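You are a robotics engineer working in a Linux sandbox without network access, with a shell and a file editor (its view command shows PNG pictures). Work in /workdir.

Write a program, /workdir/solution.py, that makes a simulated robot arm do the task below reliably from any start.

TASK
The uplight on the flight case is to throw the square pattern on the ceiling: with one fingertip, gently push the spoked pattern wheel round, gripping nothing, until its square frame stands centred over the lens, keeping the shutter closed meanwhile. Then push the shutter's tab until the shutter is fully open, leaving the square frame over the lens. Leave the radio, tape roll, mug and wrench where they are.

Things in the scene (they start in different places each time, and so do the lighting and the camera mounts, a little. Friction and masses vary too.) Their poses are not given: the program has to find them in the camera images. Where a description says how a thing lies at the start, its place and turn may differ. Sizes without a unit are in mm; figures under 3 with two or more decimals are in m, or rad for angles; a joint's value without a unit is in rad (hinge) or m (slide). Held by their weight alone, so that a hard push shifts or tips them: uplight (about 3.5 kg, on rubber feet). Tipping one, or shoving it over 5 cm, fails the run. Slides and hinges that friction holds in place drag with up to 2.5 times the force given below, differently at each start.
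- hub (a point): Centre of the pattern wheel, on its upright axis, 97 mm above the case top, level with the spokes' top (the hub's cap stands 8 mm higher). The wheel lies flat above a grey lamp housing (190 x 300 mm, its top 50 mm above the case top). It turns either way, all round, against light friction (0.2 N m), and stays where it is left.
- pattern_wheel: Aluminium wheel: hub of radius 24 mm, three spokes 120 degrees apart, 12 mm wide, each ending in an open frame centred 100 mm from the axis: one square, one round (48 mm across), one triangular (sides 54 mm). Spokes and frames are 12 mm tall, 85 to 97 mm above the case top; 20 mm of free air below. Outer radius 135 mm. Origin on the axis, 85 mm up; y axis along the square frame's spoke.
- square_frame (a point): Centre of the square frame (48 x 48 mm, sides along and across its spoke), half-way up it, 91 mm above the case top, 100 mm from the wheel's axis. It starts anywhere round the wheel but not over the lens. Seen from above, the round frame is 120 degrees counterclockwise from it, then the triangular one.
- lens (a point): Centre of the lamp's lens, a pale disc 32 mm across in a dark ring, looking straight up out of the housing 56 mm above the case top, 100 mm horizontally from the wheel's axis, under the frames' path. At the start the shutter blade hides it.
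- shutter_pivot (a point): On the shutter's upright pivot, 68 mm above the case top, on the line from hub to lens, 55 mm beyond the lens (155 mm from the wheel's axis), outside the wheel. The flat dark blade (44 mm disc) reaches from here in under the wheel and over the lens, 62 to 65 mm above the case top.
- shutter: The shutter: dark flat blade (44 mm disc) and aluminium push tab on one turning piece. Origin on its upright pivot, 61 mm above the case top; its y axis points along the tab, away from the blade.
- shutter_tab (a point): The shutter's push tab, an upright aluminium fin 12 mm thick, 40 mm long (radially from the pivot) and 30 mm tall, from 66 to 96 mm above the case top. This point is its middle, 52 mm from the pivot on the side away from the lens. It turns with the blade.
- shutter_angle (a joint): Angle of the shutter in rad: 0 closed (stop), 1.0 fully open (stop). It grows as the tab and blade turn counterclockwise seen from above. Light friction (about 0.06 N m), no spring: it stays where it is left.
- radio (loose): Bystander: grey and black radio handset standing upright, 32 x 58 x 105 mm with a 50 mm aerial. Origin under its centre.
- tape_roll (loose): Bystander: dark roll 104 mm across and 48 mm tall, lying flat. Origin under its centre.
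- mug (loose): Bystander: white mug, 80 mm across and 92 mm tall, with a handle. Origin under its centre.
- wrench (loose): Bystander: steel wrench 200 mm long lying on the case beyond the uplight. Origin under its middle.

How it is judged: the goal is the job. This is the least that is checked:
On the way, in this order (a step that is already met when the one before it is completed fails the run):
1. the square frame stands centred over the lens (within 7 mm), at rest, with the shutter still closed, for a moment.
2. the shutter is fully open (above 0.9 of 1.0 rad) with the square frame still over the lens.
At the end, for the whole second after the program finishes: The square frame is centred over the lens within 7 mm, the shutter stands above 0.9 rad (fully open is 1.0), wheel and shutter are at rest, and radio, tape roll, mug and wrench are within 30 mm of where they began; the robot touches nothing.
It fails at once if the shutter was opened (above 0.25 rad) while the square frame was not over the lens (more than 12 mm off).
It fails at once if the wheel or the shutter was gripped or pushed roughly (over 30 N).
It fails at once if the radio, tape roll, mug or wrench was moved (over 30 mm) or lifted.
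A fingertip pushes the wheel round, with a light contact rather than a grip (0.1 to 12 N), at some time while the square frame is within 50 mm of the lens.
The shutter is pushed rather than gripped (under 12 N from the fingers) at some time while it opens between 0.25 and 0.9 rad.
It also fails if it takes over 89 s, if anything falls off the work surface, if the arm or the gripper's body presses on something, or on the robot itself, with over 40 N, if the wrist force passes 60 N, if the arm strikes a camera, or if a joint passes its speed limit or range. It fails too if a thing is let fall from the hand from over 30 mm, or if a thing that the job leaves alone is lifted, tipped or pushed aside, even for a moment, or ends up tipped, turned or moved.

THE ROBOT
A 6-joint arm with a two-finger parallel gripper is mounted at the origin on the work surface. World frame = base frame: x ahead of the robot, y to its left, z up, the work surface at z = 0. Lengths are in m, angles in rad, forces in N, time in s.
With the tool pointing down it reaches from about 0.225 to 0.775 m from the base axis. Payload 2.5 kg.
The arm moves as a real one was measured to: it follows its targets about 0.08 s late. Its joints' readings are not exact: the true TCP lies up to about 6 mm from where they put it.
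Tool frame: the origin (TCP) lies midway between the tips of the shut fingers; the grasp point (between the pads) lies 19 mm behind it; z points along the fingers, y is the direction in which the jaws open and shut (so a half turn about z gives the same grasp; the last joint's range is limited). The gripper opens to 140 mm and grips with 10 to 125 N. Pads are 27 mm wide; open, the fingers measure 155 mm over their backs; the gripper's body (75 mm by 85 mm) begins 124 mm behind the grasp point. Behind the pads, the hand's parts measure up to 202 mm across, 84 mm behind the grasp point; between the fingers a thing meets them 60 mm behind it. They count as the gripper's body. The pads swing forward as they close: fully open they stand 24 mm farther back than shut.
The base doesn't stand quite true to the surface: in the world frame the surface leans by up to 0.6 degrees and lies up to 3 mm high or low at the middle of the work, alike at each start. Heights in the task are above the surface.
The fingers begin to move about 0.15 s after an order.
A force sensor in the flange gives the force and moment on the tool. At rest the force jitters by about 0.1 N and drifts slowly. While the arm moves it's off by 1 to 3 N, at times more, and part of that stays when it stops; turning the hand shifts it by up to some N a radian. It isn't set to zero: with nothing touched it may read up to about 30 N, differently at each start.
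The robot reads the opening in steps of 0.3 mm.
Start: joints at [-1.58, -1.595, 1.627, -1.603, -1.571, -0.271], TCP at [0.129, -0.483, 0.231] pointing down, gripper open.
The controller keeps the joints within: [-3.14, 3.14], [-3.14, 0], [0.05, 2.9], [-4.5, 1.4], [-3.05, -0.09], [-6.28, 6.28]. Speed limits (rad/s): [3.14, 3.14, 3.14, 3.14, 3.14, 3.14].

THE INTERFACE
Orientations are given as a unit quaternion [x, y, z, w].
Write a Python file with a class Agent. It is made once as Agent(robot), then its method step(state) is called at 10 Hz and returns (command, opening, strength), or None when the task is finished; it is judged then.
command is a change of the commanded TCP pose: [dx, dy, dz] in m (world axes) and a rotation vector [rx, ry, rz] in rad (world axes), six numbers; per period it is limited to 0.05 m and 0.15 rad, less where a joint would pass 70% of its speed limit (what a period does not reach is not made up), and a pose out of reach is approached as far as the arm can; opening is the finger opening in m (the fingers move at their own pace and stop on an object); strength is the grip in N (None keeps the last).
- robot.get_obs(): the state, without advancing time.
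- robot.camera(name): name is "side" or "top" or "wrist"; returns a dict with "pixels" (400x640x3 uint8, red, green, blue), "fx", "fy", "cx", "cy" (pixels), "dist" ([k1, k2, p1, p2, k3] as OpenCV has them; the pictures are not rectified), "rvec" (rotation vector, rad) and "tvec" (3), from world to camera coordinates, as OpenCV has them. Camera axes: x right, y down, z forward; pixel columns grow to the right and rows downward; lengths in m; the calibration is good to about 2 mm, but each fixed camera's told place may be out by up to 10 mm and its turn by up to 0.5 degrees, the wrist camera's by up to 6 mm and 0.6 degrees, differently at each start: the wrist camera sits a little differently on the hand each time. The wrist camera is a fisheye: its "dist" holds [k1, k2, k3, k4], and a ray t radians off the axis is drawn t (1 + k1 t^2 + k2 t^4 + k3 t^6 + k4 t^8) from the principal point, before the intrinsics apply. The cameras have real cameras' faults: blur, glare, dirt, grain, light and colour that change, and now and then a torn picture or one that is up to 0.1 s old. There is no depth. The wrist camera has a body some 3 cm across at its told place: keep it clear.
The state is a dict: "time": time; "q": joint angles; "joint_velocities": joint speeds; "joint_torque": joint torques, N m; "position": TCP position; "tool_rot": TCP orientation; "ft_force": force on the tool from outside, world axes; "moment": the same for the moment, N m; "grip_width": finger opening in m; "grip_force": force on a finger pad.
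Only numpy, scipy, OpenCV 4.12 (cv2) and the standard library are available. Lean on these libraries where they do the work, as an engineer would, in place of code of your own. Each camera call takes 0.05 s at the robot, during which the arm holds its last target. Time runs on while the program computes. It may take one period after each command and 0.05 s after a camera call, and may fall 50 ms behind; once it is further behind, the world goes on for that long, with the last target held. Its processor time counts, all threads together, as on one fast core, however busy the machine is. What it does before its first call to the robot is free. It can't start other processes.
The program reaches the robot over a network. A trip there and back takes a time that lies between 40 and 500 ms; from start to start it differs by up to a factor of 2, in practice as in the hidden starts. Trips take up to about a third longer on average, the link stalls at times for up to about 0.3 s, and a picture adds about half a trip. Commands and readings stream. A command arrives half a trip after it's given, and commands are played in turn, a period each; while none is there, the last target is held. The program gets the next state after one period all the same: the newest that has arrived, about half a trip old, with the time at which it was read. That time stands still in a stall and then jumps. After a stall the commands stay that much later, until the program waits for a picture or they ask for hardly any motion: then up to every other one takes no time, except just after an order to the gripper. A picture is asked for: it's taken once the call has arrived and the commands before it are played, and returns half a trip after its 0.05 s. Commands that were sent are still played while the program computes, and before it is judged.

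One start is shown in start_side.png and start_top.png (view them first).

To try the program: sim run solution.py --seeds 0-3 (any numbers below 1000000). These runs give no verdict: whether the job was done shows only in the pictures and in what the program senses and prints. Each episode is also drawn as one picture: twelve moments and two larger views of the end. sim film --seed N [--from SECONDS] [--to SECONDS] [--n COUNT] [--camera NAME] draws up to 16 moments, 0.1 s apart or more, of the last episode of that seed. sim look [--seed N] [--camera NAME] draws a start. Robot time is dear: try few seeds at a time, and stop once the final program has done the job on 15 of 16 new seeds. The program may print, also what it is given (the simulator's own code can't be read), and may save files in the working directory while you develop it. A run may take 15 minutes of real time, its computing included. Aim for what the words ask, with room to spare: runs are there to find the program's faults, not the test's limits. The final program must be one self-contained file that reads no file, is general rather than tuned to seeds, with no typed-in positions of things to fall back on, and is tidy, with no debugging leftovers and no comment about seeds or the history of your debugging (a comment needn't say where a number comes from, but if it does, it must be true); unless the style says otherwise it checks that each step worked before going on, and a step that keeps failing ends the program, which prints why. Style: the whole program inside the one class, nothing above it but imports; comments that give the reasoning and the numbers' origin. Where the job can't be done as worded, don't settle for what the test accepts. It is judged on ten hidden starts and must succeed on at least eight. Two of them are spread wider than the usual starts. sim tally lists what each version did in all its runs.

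View /workdir/start_side.png

View /workdir/start_top.png

```bash
cd /workdir; ls -la; sim --help; sim run --help; sim look --help; sim film --help; nproc; python3 -V
```

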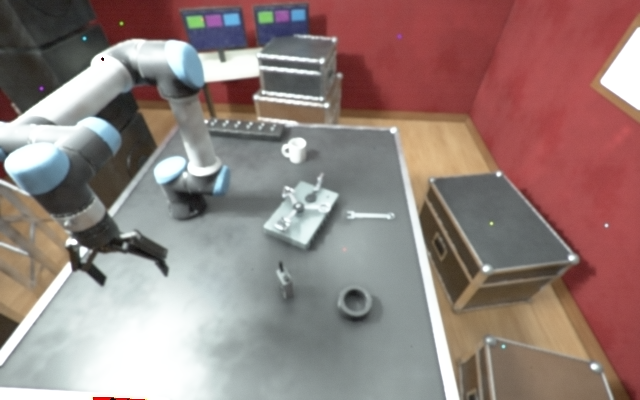

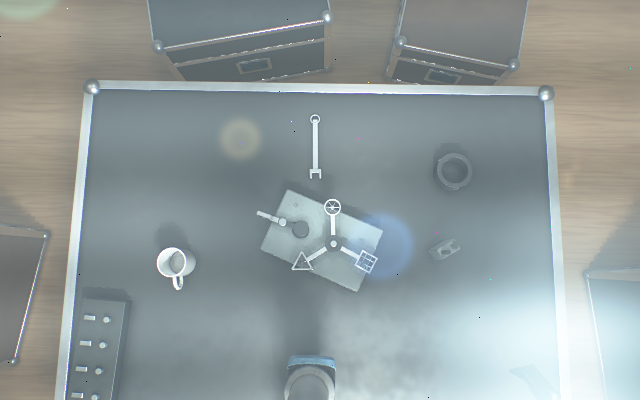

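```text
total 532
drwxr-xr-x  3 agent agent   4096 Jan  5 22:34 .
drwxr-xr-x 23 root  root    4096 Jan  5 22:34 ..
drwxr-xr-x  2 agent agent   4096 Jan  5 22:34 pics
-rw-r--r--  1 agent agent 316071 Jan  1  1970 start_side.png
-rw-r--r--  1 agent agent 209683 Jan  1  1970 start_top.png
usage: sim [-h] {run,look,film,tally} ...

positional arguments:
  {run,look,film,tally}

options:
  -h, --help            show this help message and exit
usage: sim run [-h] [--seeds SEEDS] [--film] program

positional arguments:
  program

options:
  -h, --help     show this help message and exit
  --seeds SEEDS
  --film
usage: sim look [-h] [--seed SEED] [--camera CAMERA]

options:
  -h, --help       show this help message and exit
  --seed SEED
  --camera CAMERA
usage: sim film [-h] [--seed SEED] [--from START] [--to STOP] [--n N]
                [--camera CAMERA]

options:
  -h, --help       show this help message and exit
  --seed SEED
  --from START
  --to STOP
  --n N
  --camera CAMERA
4
Python 3.13.15
```

```bash
cd /workdir; for s in 1 2 3 4 5 6 7 8; do sim look --seed $s --camera top; done; sim look --seed 1 --camera wrist; ls pics; sim tally
```

```text
picture: /workdir/pics/look_1.png
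picture: /workdir/pics/look_2.png
picture: /workdir/pics/look_3.png
picture: /workdir/pics/look_4.png
picture: /workdir/pics/look_5.png
picture: /workdir/pics/look_6.png
picture: /workdir/pics/look_7.png
picture: /workdir/pics/look_8.png
picture: /workdir/pics/look_9.png
look_1.png
look_2.png
look_3.png
look_4.png
look_5.png
look_6.png
look_7.png
look_8.png
look_9.png
no runs yet
```

```bash
cd /workdir; python3 -c "
import cv2,numpy as np
I=[cv2.imread(f'pics/look_{i}.png') for i in range(1,10)]
print([i.shape for i in I])
cv2.imwrite('m.png',np.vstack([np.hstack(I[i:i+3]) for i in (0,3,6)]))"
```

View /workdir/m.png

```text
[(400, 640, 3), (400, 640, 3), (400, 640, 3), (400, 640, 3), (400, 640, 3), (400, 640, 3), (400, 640, 3), (400, 640, 3), (400, 640, 3)]
```

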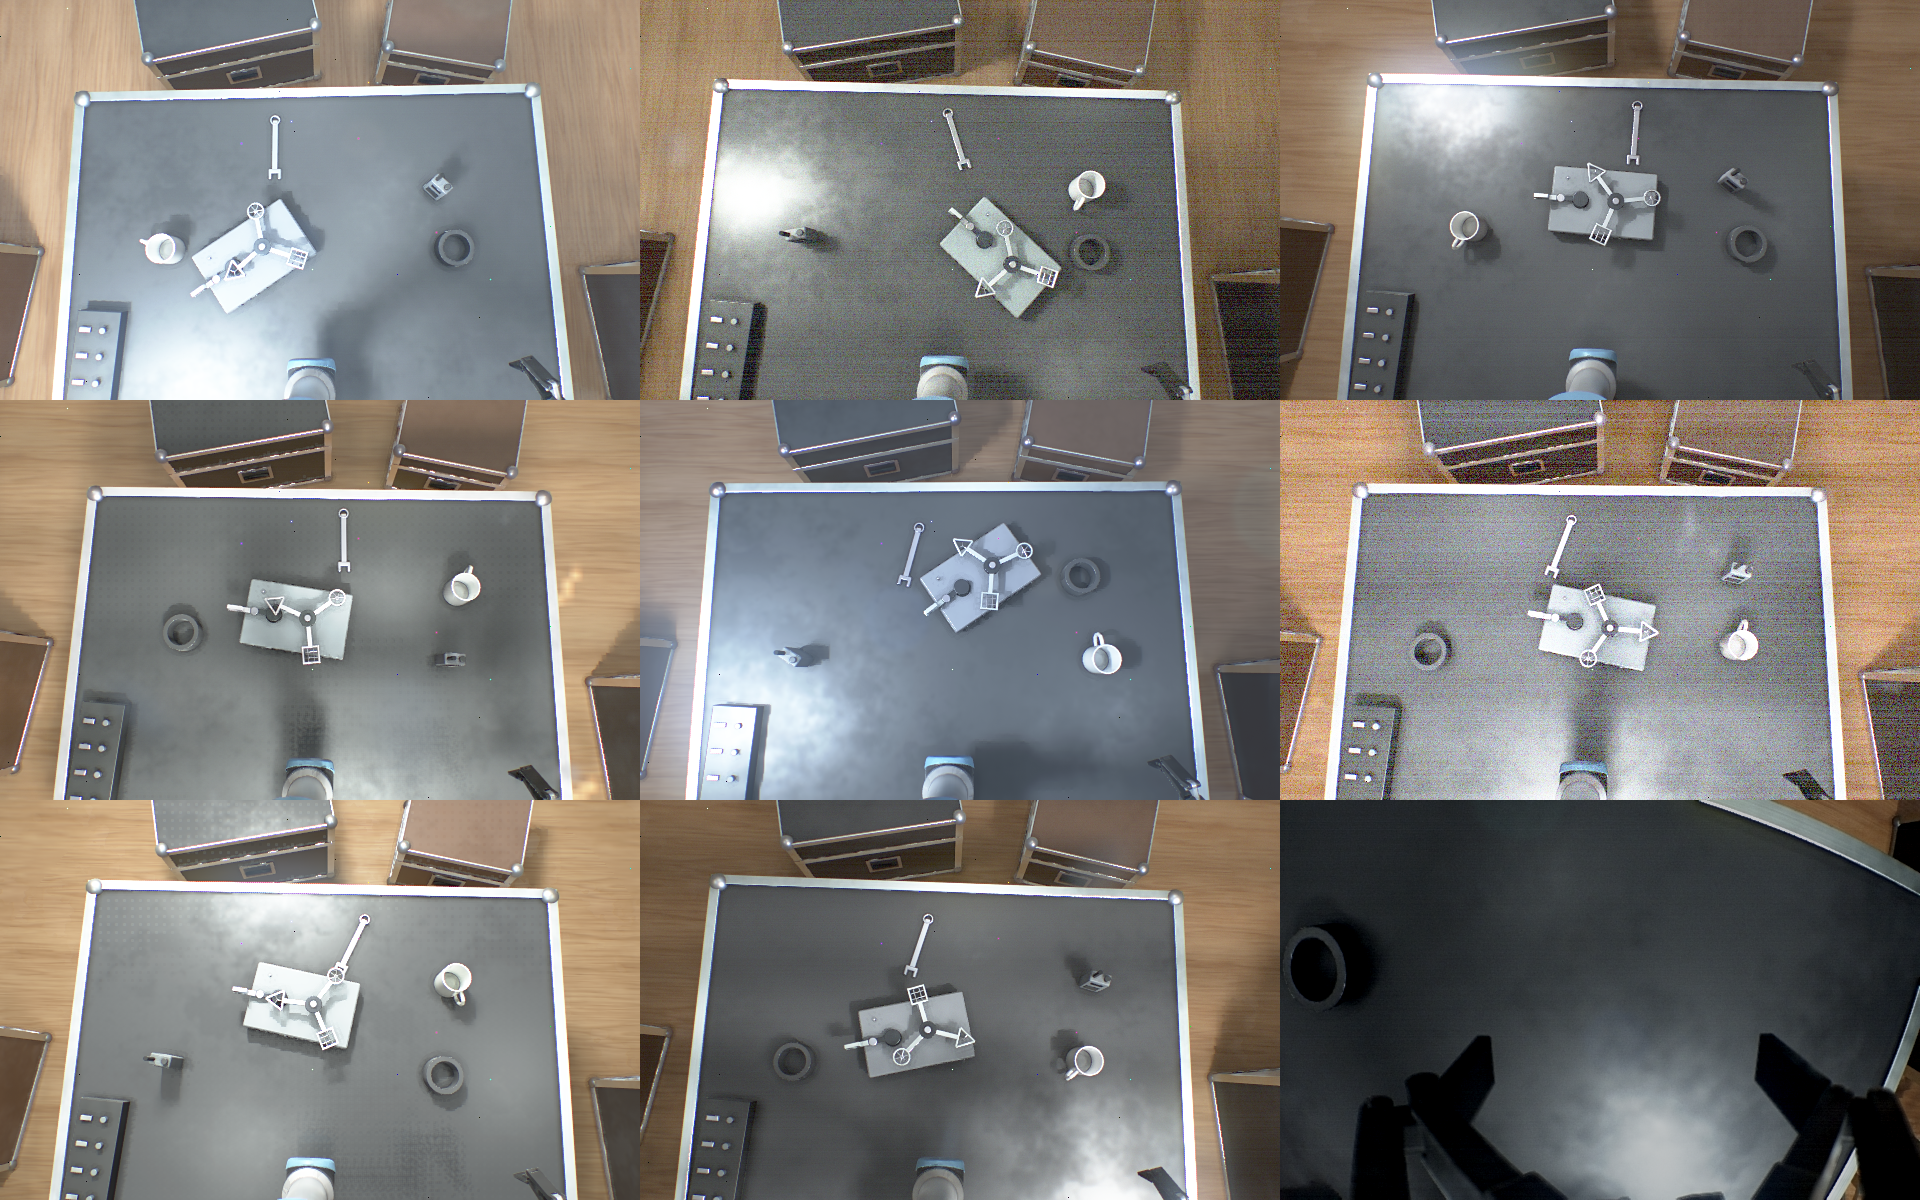

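```bash
cd /workdir; mkdir -p data; cat > probe0.py <<'E'
import numpy as np, pickle, time, os
from scipy.spatial.transform import Rotation as R
class Agent:
    def __init__(s, robot): s.r=robot
    def step(s, st):
        d={'st':st}
        for n in ('top','side','wrist'):
            c=s.r.camera(n); d[n]=c
            Rc=R.from_rotvec(np.ravel(c['rvec'])).as_matrix(); p=-Rc.T@np.ravel(c['tvec'])
            print(n,{k:v for k,v in c.items() if k!='pixels'},p, s.r.get_obs()['time'])
        Rt=R.from_quat(st['tool_rot']).as_matrix()
        print(st); print(Rt); print(Rt.T@(p-st['position']), Rt.T@Rc.T)
        pickle.dump(d,open(f'/workdir/data/start_{time.time():.3f}.pkl','wb'))
E
sim run probe0.py --seeds 1; ls data
```

```text
seed 1: ran (1.97 s)
  peaks (forces smoothed over 0.04 s; joint_speed as a share of its limit): {'wrist_N': 0.03, 'joint_speed': 0.0}
  printed:
    top {'fx': 434.235, 'fy': 434.235, 'cx': 321.485, 'cy': 201.515, 'dist': array([0., 0., 0., 0., 0.]), 'rvec': array([ 2.1076566 , -2.15176036,  0.16800258]), 'tvec': array([-0.00904885,  0.60404739,  1.18947023])} [ 0.39744749 -0.031338    1.27312529] 0.1667
    side {'fx': 291.93333333333334, 'fy': 291.93333333333334, 'cx': 324.3, 'cy': 207.9, 'dist': array([0., 0., 0., 0., 0.]), 'rvec': array([ 2.36978607, -0.01952812, -0.01703994]), 'tvec': array([-0.6034011 ,  0.04622968,  1.22787772])} [ 0.61226304 -0.82868909  0.90128915] 0.3917
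    wrist {'fx': 419.3, 'fy': 419.0, 'cx': 319.5, 'cy': 199.5, 'dist': array([-0.012,  0.   ,  0.   ,  0.   ]), 'rvec': array([-0.40444553,  3.06497063,  0.3547458 ]), 'tvec': array([0.01767907, 0.45681756, 0.57555867])} [ 0.16637922 -0.55192704  0.45602315] 0.6083
    {'time': 0.0, 'q': array([-1.580292, -1.594488,  1.6272  , -1.603512, -1.5708  , -0.271284]), 'joint_velocities': array([-3.84487476e-04,  2.76550279e-05,  1.02362784e-04, -4.78712438e-04,
            1.66424700e-03,  5.89383399e-04]), 'joint_torque': array([ -0.10135047, -22.3405647 , -23.66523863,  -2.66742023,
             0.02999454,   0.04315211]), 'position': array([ 0.12941848, -0.4829742 ,  0.23119428]), 'tool_rot': array([ 7.93349974e-01, -6.08765817e-01, -3.63444670e-07,  2.57179428e-06]), 'ft_force': array([  2.4163579 , -16.35103752,  -7.2942777 ]), 'moment': array([ 0.03924585, -0.01523331,  0.05467908]), 'grip_force': 0.0, 'grip_width': 0.140112}
    [[ 2.58808361e-01 -9.65928689e-01 -3.70791853e-06]
     [-9.65928689e-01 -2.58808361e-01 -3.63816047e-06]
     [ 2.55456326e-06  4.52317124e-06 -1.00000000e+00]]
    [ 0.07616985 -0.01785485 -0.22482876] [[ 5.74201971e-04 -9.73570407e-01 -2.28386367e-01]
     [ 9.99999785e-01  6.31572086e-04 -1.78110655e-04]
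     [ 3.17645717e-04 -2.28386215e-01  9.73570560e-01]]
1 run
start_1799188606.673.pkl
```

```bash
cd /workdir; cat > probe1.py <<'E'
import numpy as np, pickle, time, os
from scipy.spatial.transform import Rotation as R
class Agent:
    def __init__(s, robot): s.r=robot; s.g=None
    def step(s, st):
        s.st=st
        if s.g is None:
            s.p=st['position'].copy(); s.R=R.from_quat(st['tool_rot']); s.g=s.run()
        c=next(s.g,None)
        return None if c is None else (c,0.0,20)
    def move(s,p,yaw,T):
        Rt=R.from_euler('z',yaw)*R.from_euler('x',np.pi)
        d=np.r_[p-s.p,(Rt*s.R.inv()).as_rotvec()]
        u=np.linspace(0,1,int(T*10)+1); u=u*u*(3-2*u)
        for k in np.diff(u): yield d*k
        s.p=np.array(p); s.R=Rt
        for i in range(8): yield np.zeros(6)
    def run(s):
        c=s.r.camera('top'); Rc=R.from_rotvec(c['rvec']).as_matrix(); o=-Rc.T@c['tvec']
        def bp(u,v,z):
            d=Rc.T@[(u-c['cx'])/c['fx'],(v-c['cy'])/c['fy'],1]; return o+d*(z-o[2])/d[2]
        h=bp(262,246,.1); t=bp(198,290,.096); a=np.arctan2(*(t-h)[1::-1]); print(h,t,a)
        e=np.array([np.cos(a),np.sin(a),0]); out=[]
        for off,z,yaw,T in ((.04,.23,a-np.pi/2,4),(.04,.17,a-np.pi/2,1),(.0,.125,a-np.pi/2,1),(.13,.125,a-np.pi/2,1.5),(.04,.2,a-np.pi,2),(.04,.17,a-1.5*np.pi,2)):
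            p=h+off*e; p[2]=z
            yield from s.move(p,yaw,T)
            out.append({'st':s.st,**{n:s.r.camera(n) for n in ('wrist','side','top')}})
            print(s.st['time'],s.st['position']-p,s.st['q'],s.st['ft_force'])
        pickle.dump((h,a,out),open('/workdir/data/p1.pkl','wb'))
E
sim run probe1.py --seeds 1; python3 -c "
import pickle,cv2,numpy as np
h,a,o=pickle.load(open('data/p1.pkl','rb'))
I=[d['wrist']['pixels'][...,::-1] for d in o]
cv2.imwrite('m.png',cv2.resize(np.vstack([np.hstack(I[i:i+2]) for i in (0,2,4)]),None,fx=1.4,fy=1.4,interpolation=cv2.INTER_CUBIC))"
```

View /workdir/m.png

```text
seed 1: ran (21.97 s)
  peaks (forces smoothed over 0.04 s; joint_speed as a share of its limit): {'wrist_N': 0.74, 'joint_speed': 0.37}
  printed:
    [0.47718569 0.14088944 0.1       ] [0.363974   0.31200782 0.096     ] 2.1552820838882103
    4.9667 [-2.21718260e-05  5.23963144e-06  8.18442729e-06] [ 0.087132 -1.625484  1.6599   -1.605192 -1.570824 -0.497388] [  1.4812217  -10.16771736  -8.09550798]
    7.4583 [-4.72008545e-06  1.91904127e-05  1.91268311e-05] [ 0.087132 -1.609524  1.79892  -1.760232 -1.570788 -0.497412] [ 3.09458818 -9.61855106 -6.83129184]
    9.9583 [-6.48949125e-06 -9.07917241e-06  1.98415327e-06] [ 0.0144   -1.557408  1.866096 -1.879476 -1.570812 -0.570084] [ 2.18963219 -9.53801536 -6.77452278]
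    12.9333 [-2.85210657e-05  1.96141258e-06 -2.28859289e-05] [ 0.26592  -1.610424  1.918368 -1.87866  -1.570788 -0.318588] [  2.3225821  -10.18960939  -6.75851915]
    16.4083 [1.12085788e-05 6.65345624e-06 6.22715680e-06] [ 0.08712  -1.620252  1.731732 -1.682292 -1.570812  1.073412] [  2.33310044 -14.84206988  -7.49972099]
    19.925 [ 2.10761707e-05 -1.92036064e-05  2.07219405e-05] [ 0.087072 -1.6095    1.798896 -1.760244 -1.570824  2.644212] [ -0.92153963 -16.19011288  -7.6563846 ]
seed 1 drawn, picture: /workdir/pics/film_2_1.png
1 run
```

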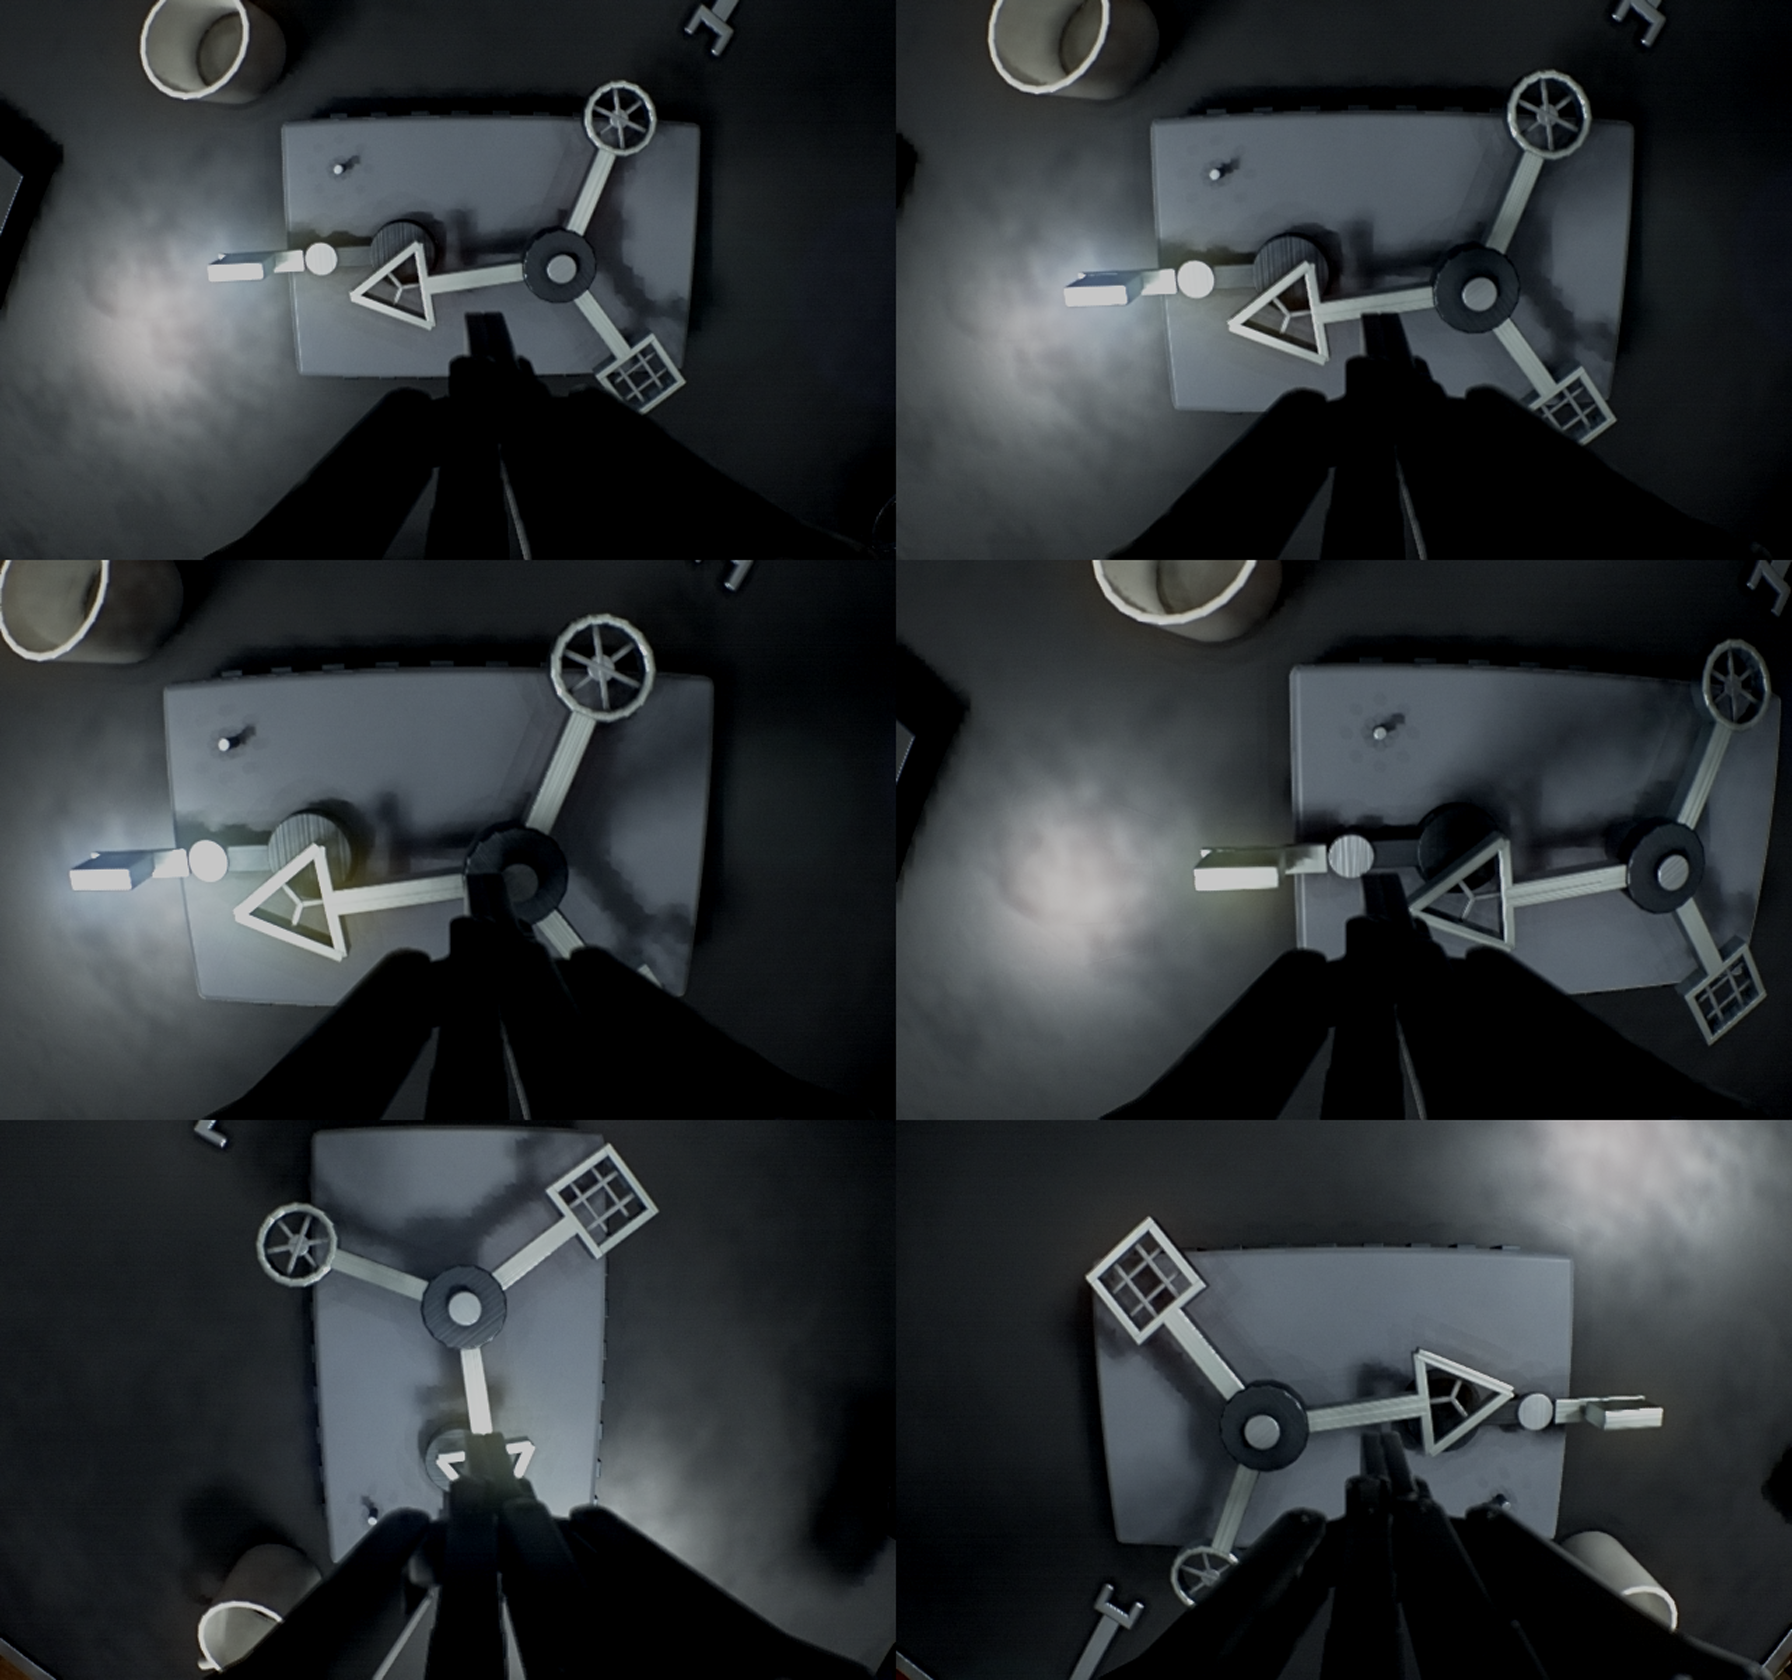

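```bash
cd /workdir; cat > rect.py <<'E'
import pickle,cv2,numpy as np
from scipy.spatial.transform import Rotation as R
h,a,o=pickle.load(open('data/p1.pkl','rb'))
def proj(c,P):
    K=np.array([[c['fx'],0,c['cx']],[0,c['fy'],c['cy']],[0,0,1]])
    return cv2.fisheye.projectPoints(P.reshape(-1,1,3),c['rvec'],c['tvec'],K,c['dist'])[0].reshape(P.shape[:-1]+(2,))
ims=[]
for i,z in ((1,.097),(5,.097),(1,.05),(5,.05)):
    c=o[i]['wrist']
    u,v=np.meshgrid(np.arange(-.15,.25,.0004),np.arange(.14,-.14,-.0004))
    P=np.dstack([h[0]+u*np.cos(a)-v*np.sin(a),h[1]+u*np.sin(a)+v*np.cos(a),0*u+z])
    im=cv2.remap(c['pixels'][...,::-1],proj(c,P).astype('f4'),None,cv2.INTER_CUBIC)
    im=(255*(im/255)**.7).astype('u1')
    for x in range(0,1000,125): cv2.line(im,(x,0),(x,700),(0,120,0))
    for y in range(100,700,125): cv2.line(im,(0,y),(1000,y),(0,120,0))
    ims.append(im)
cv2.imwrite('m.png',np.vstack([np.hstack(ims[:2]),np.hstack(ims[2:])]))
c=o[5]['wrist']; st=o[5]['st']
im=cv2.resize((255*(c['pixels'][...,::-1]/255)**.5).astype('u1')[200:330,280:430],None,fx=6,fy=6,interpolation=cv2.INTER_CUBIC)
for y in (-.0075,0,.0075):
  for z in (0,-.02,-.04):
    p=proj(c,(st['position']+R.from_quat(st['tool_rot']).apply([.0135,y,z]))[None])[0]
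    cv2.circle(im,tuple(((p-[280,200]+.5)*6).astype(int)),3,(0,0,255),-1)
s=[cv2.resize(o[k]['side']['pixels'][40:200,200:360,::-1],(780,780),interpolation=cv2.INTER_CUBIC) for k in (1,)]
cv2.imwrite('m2.png',np.hstack([im]+s))
E
python3 rect.py
```

View /workdir/m.png

View /workdir/m2.png

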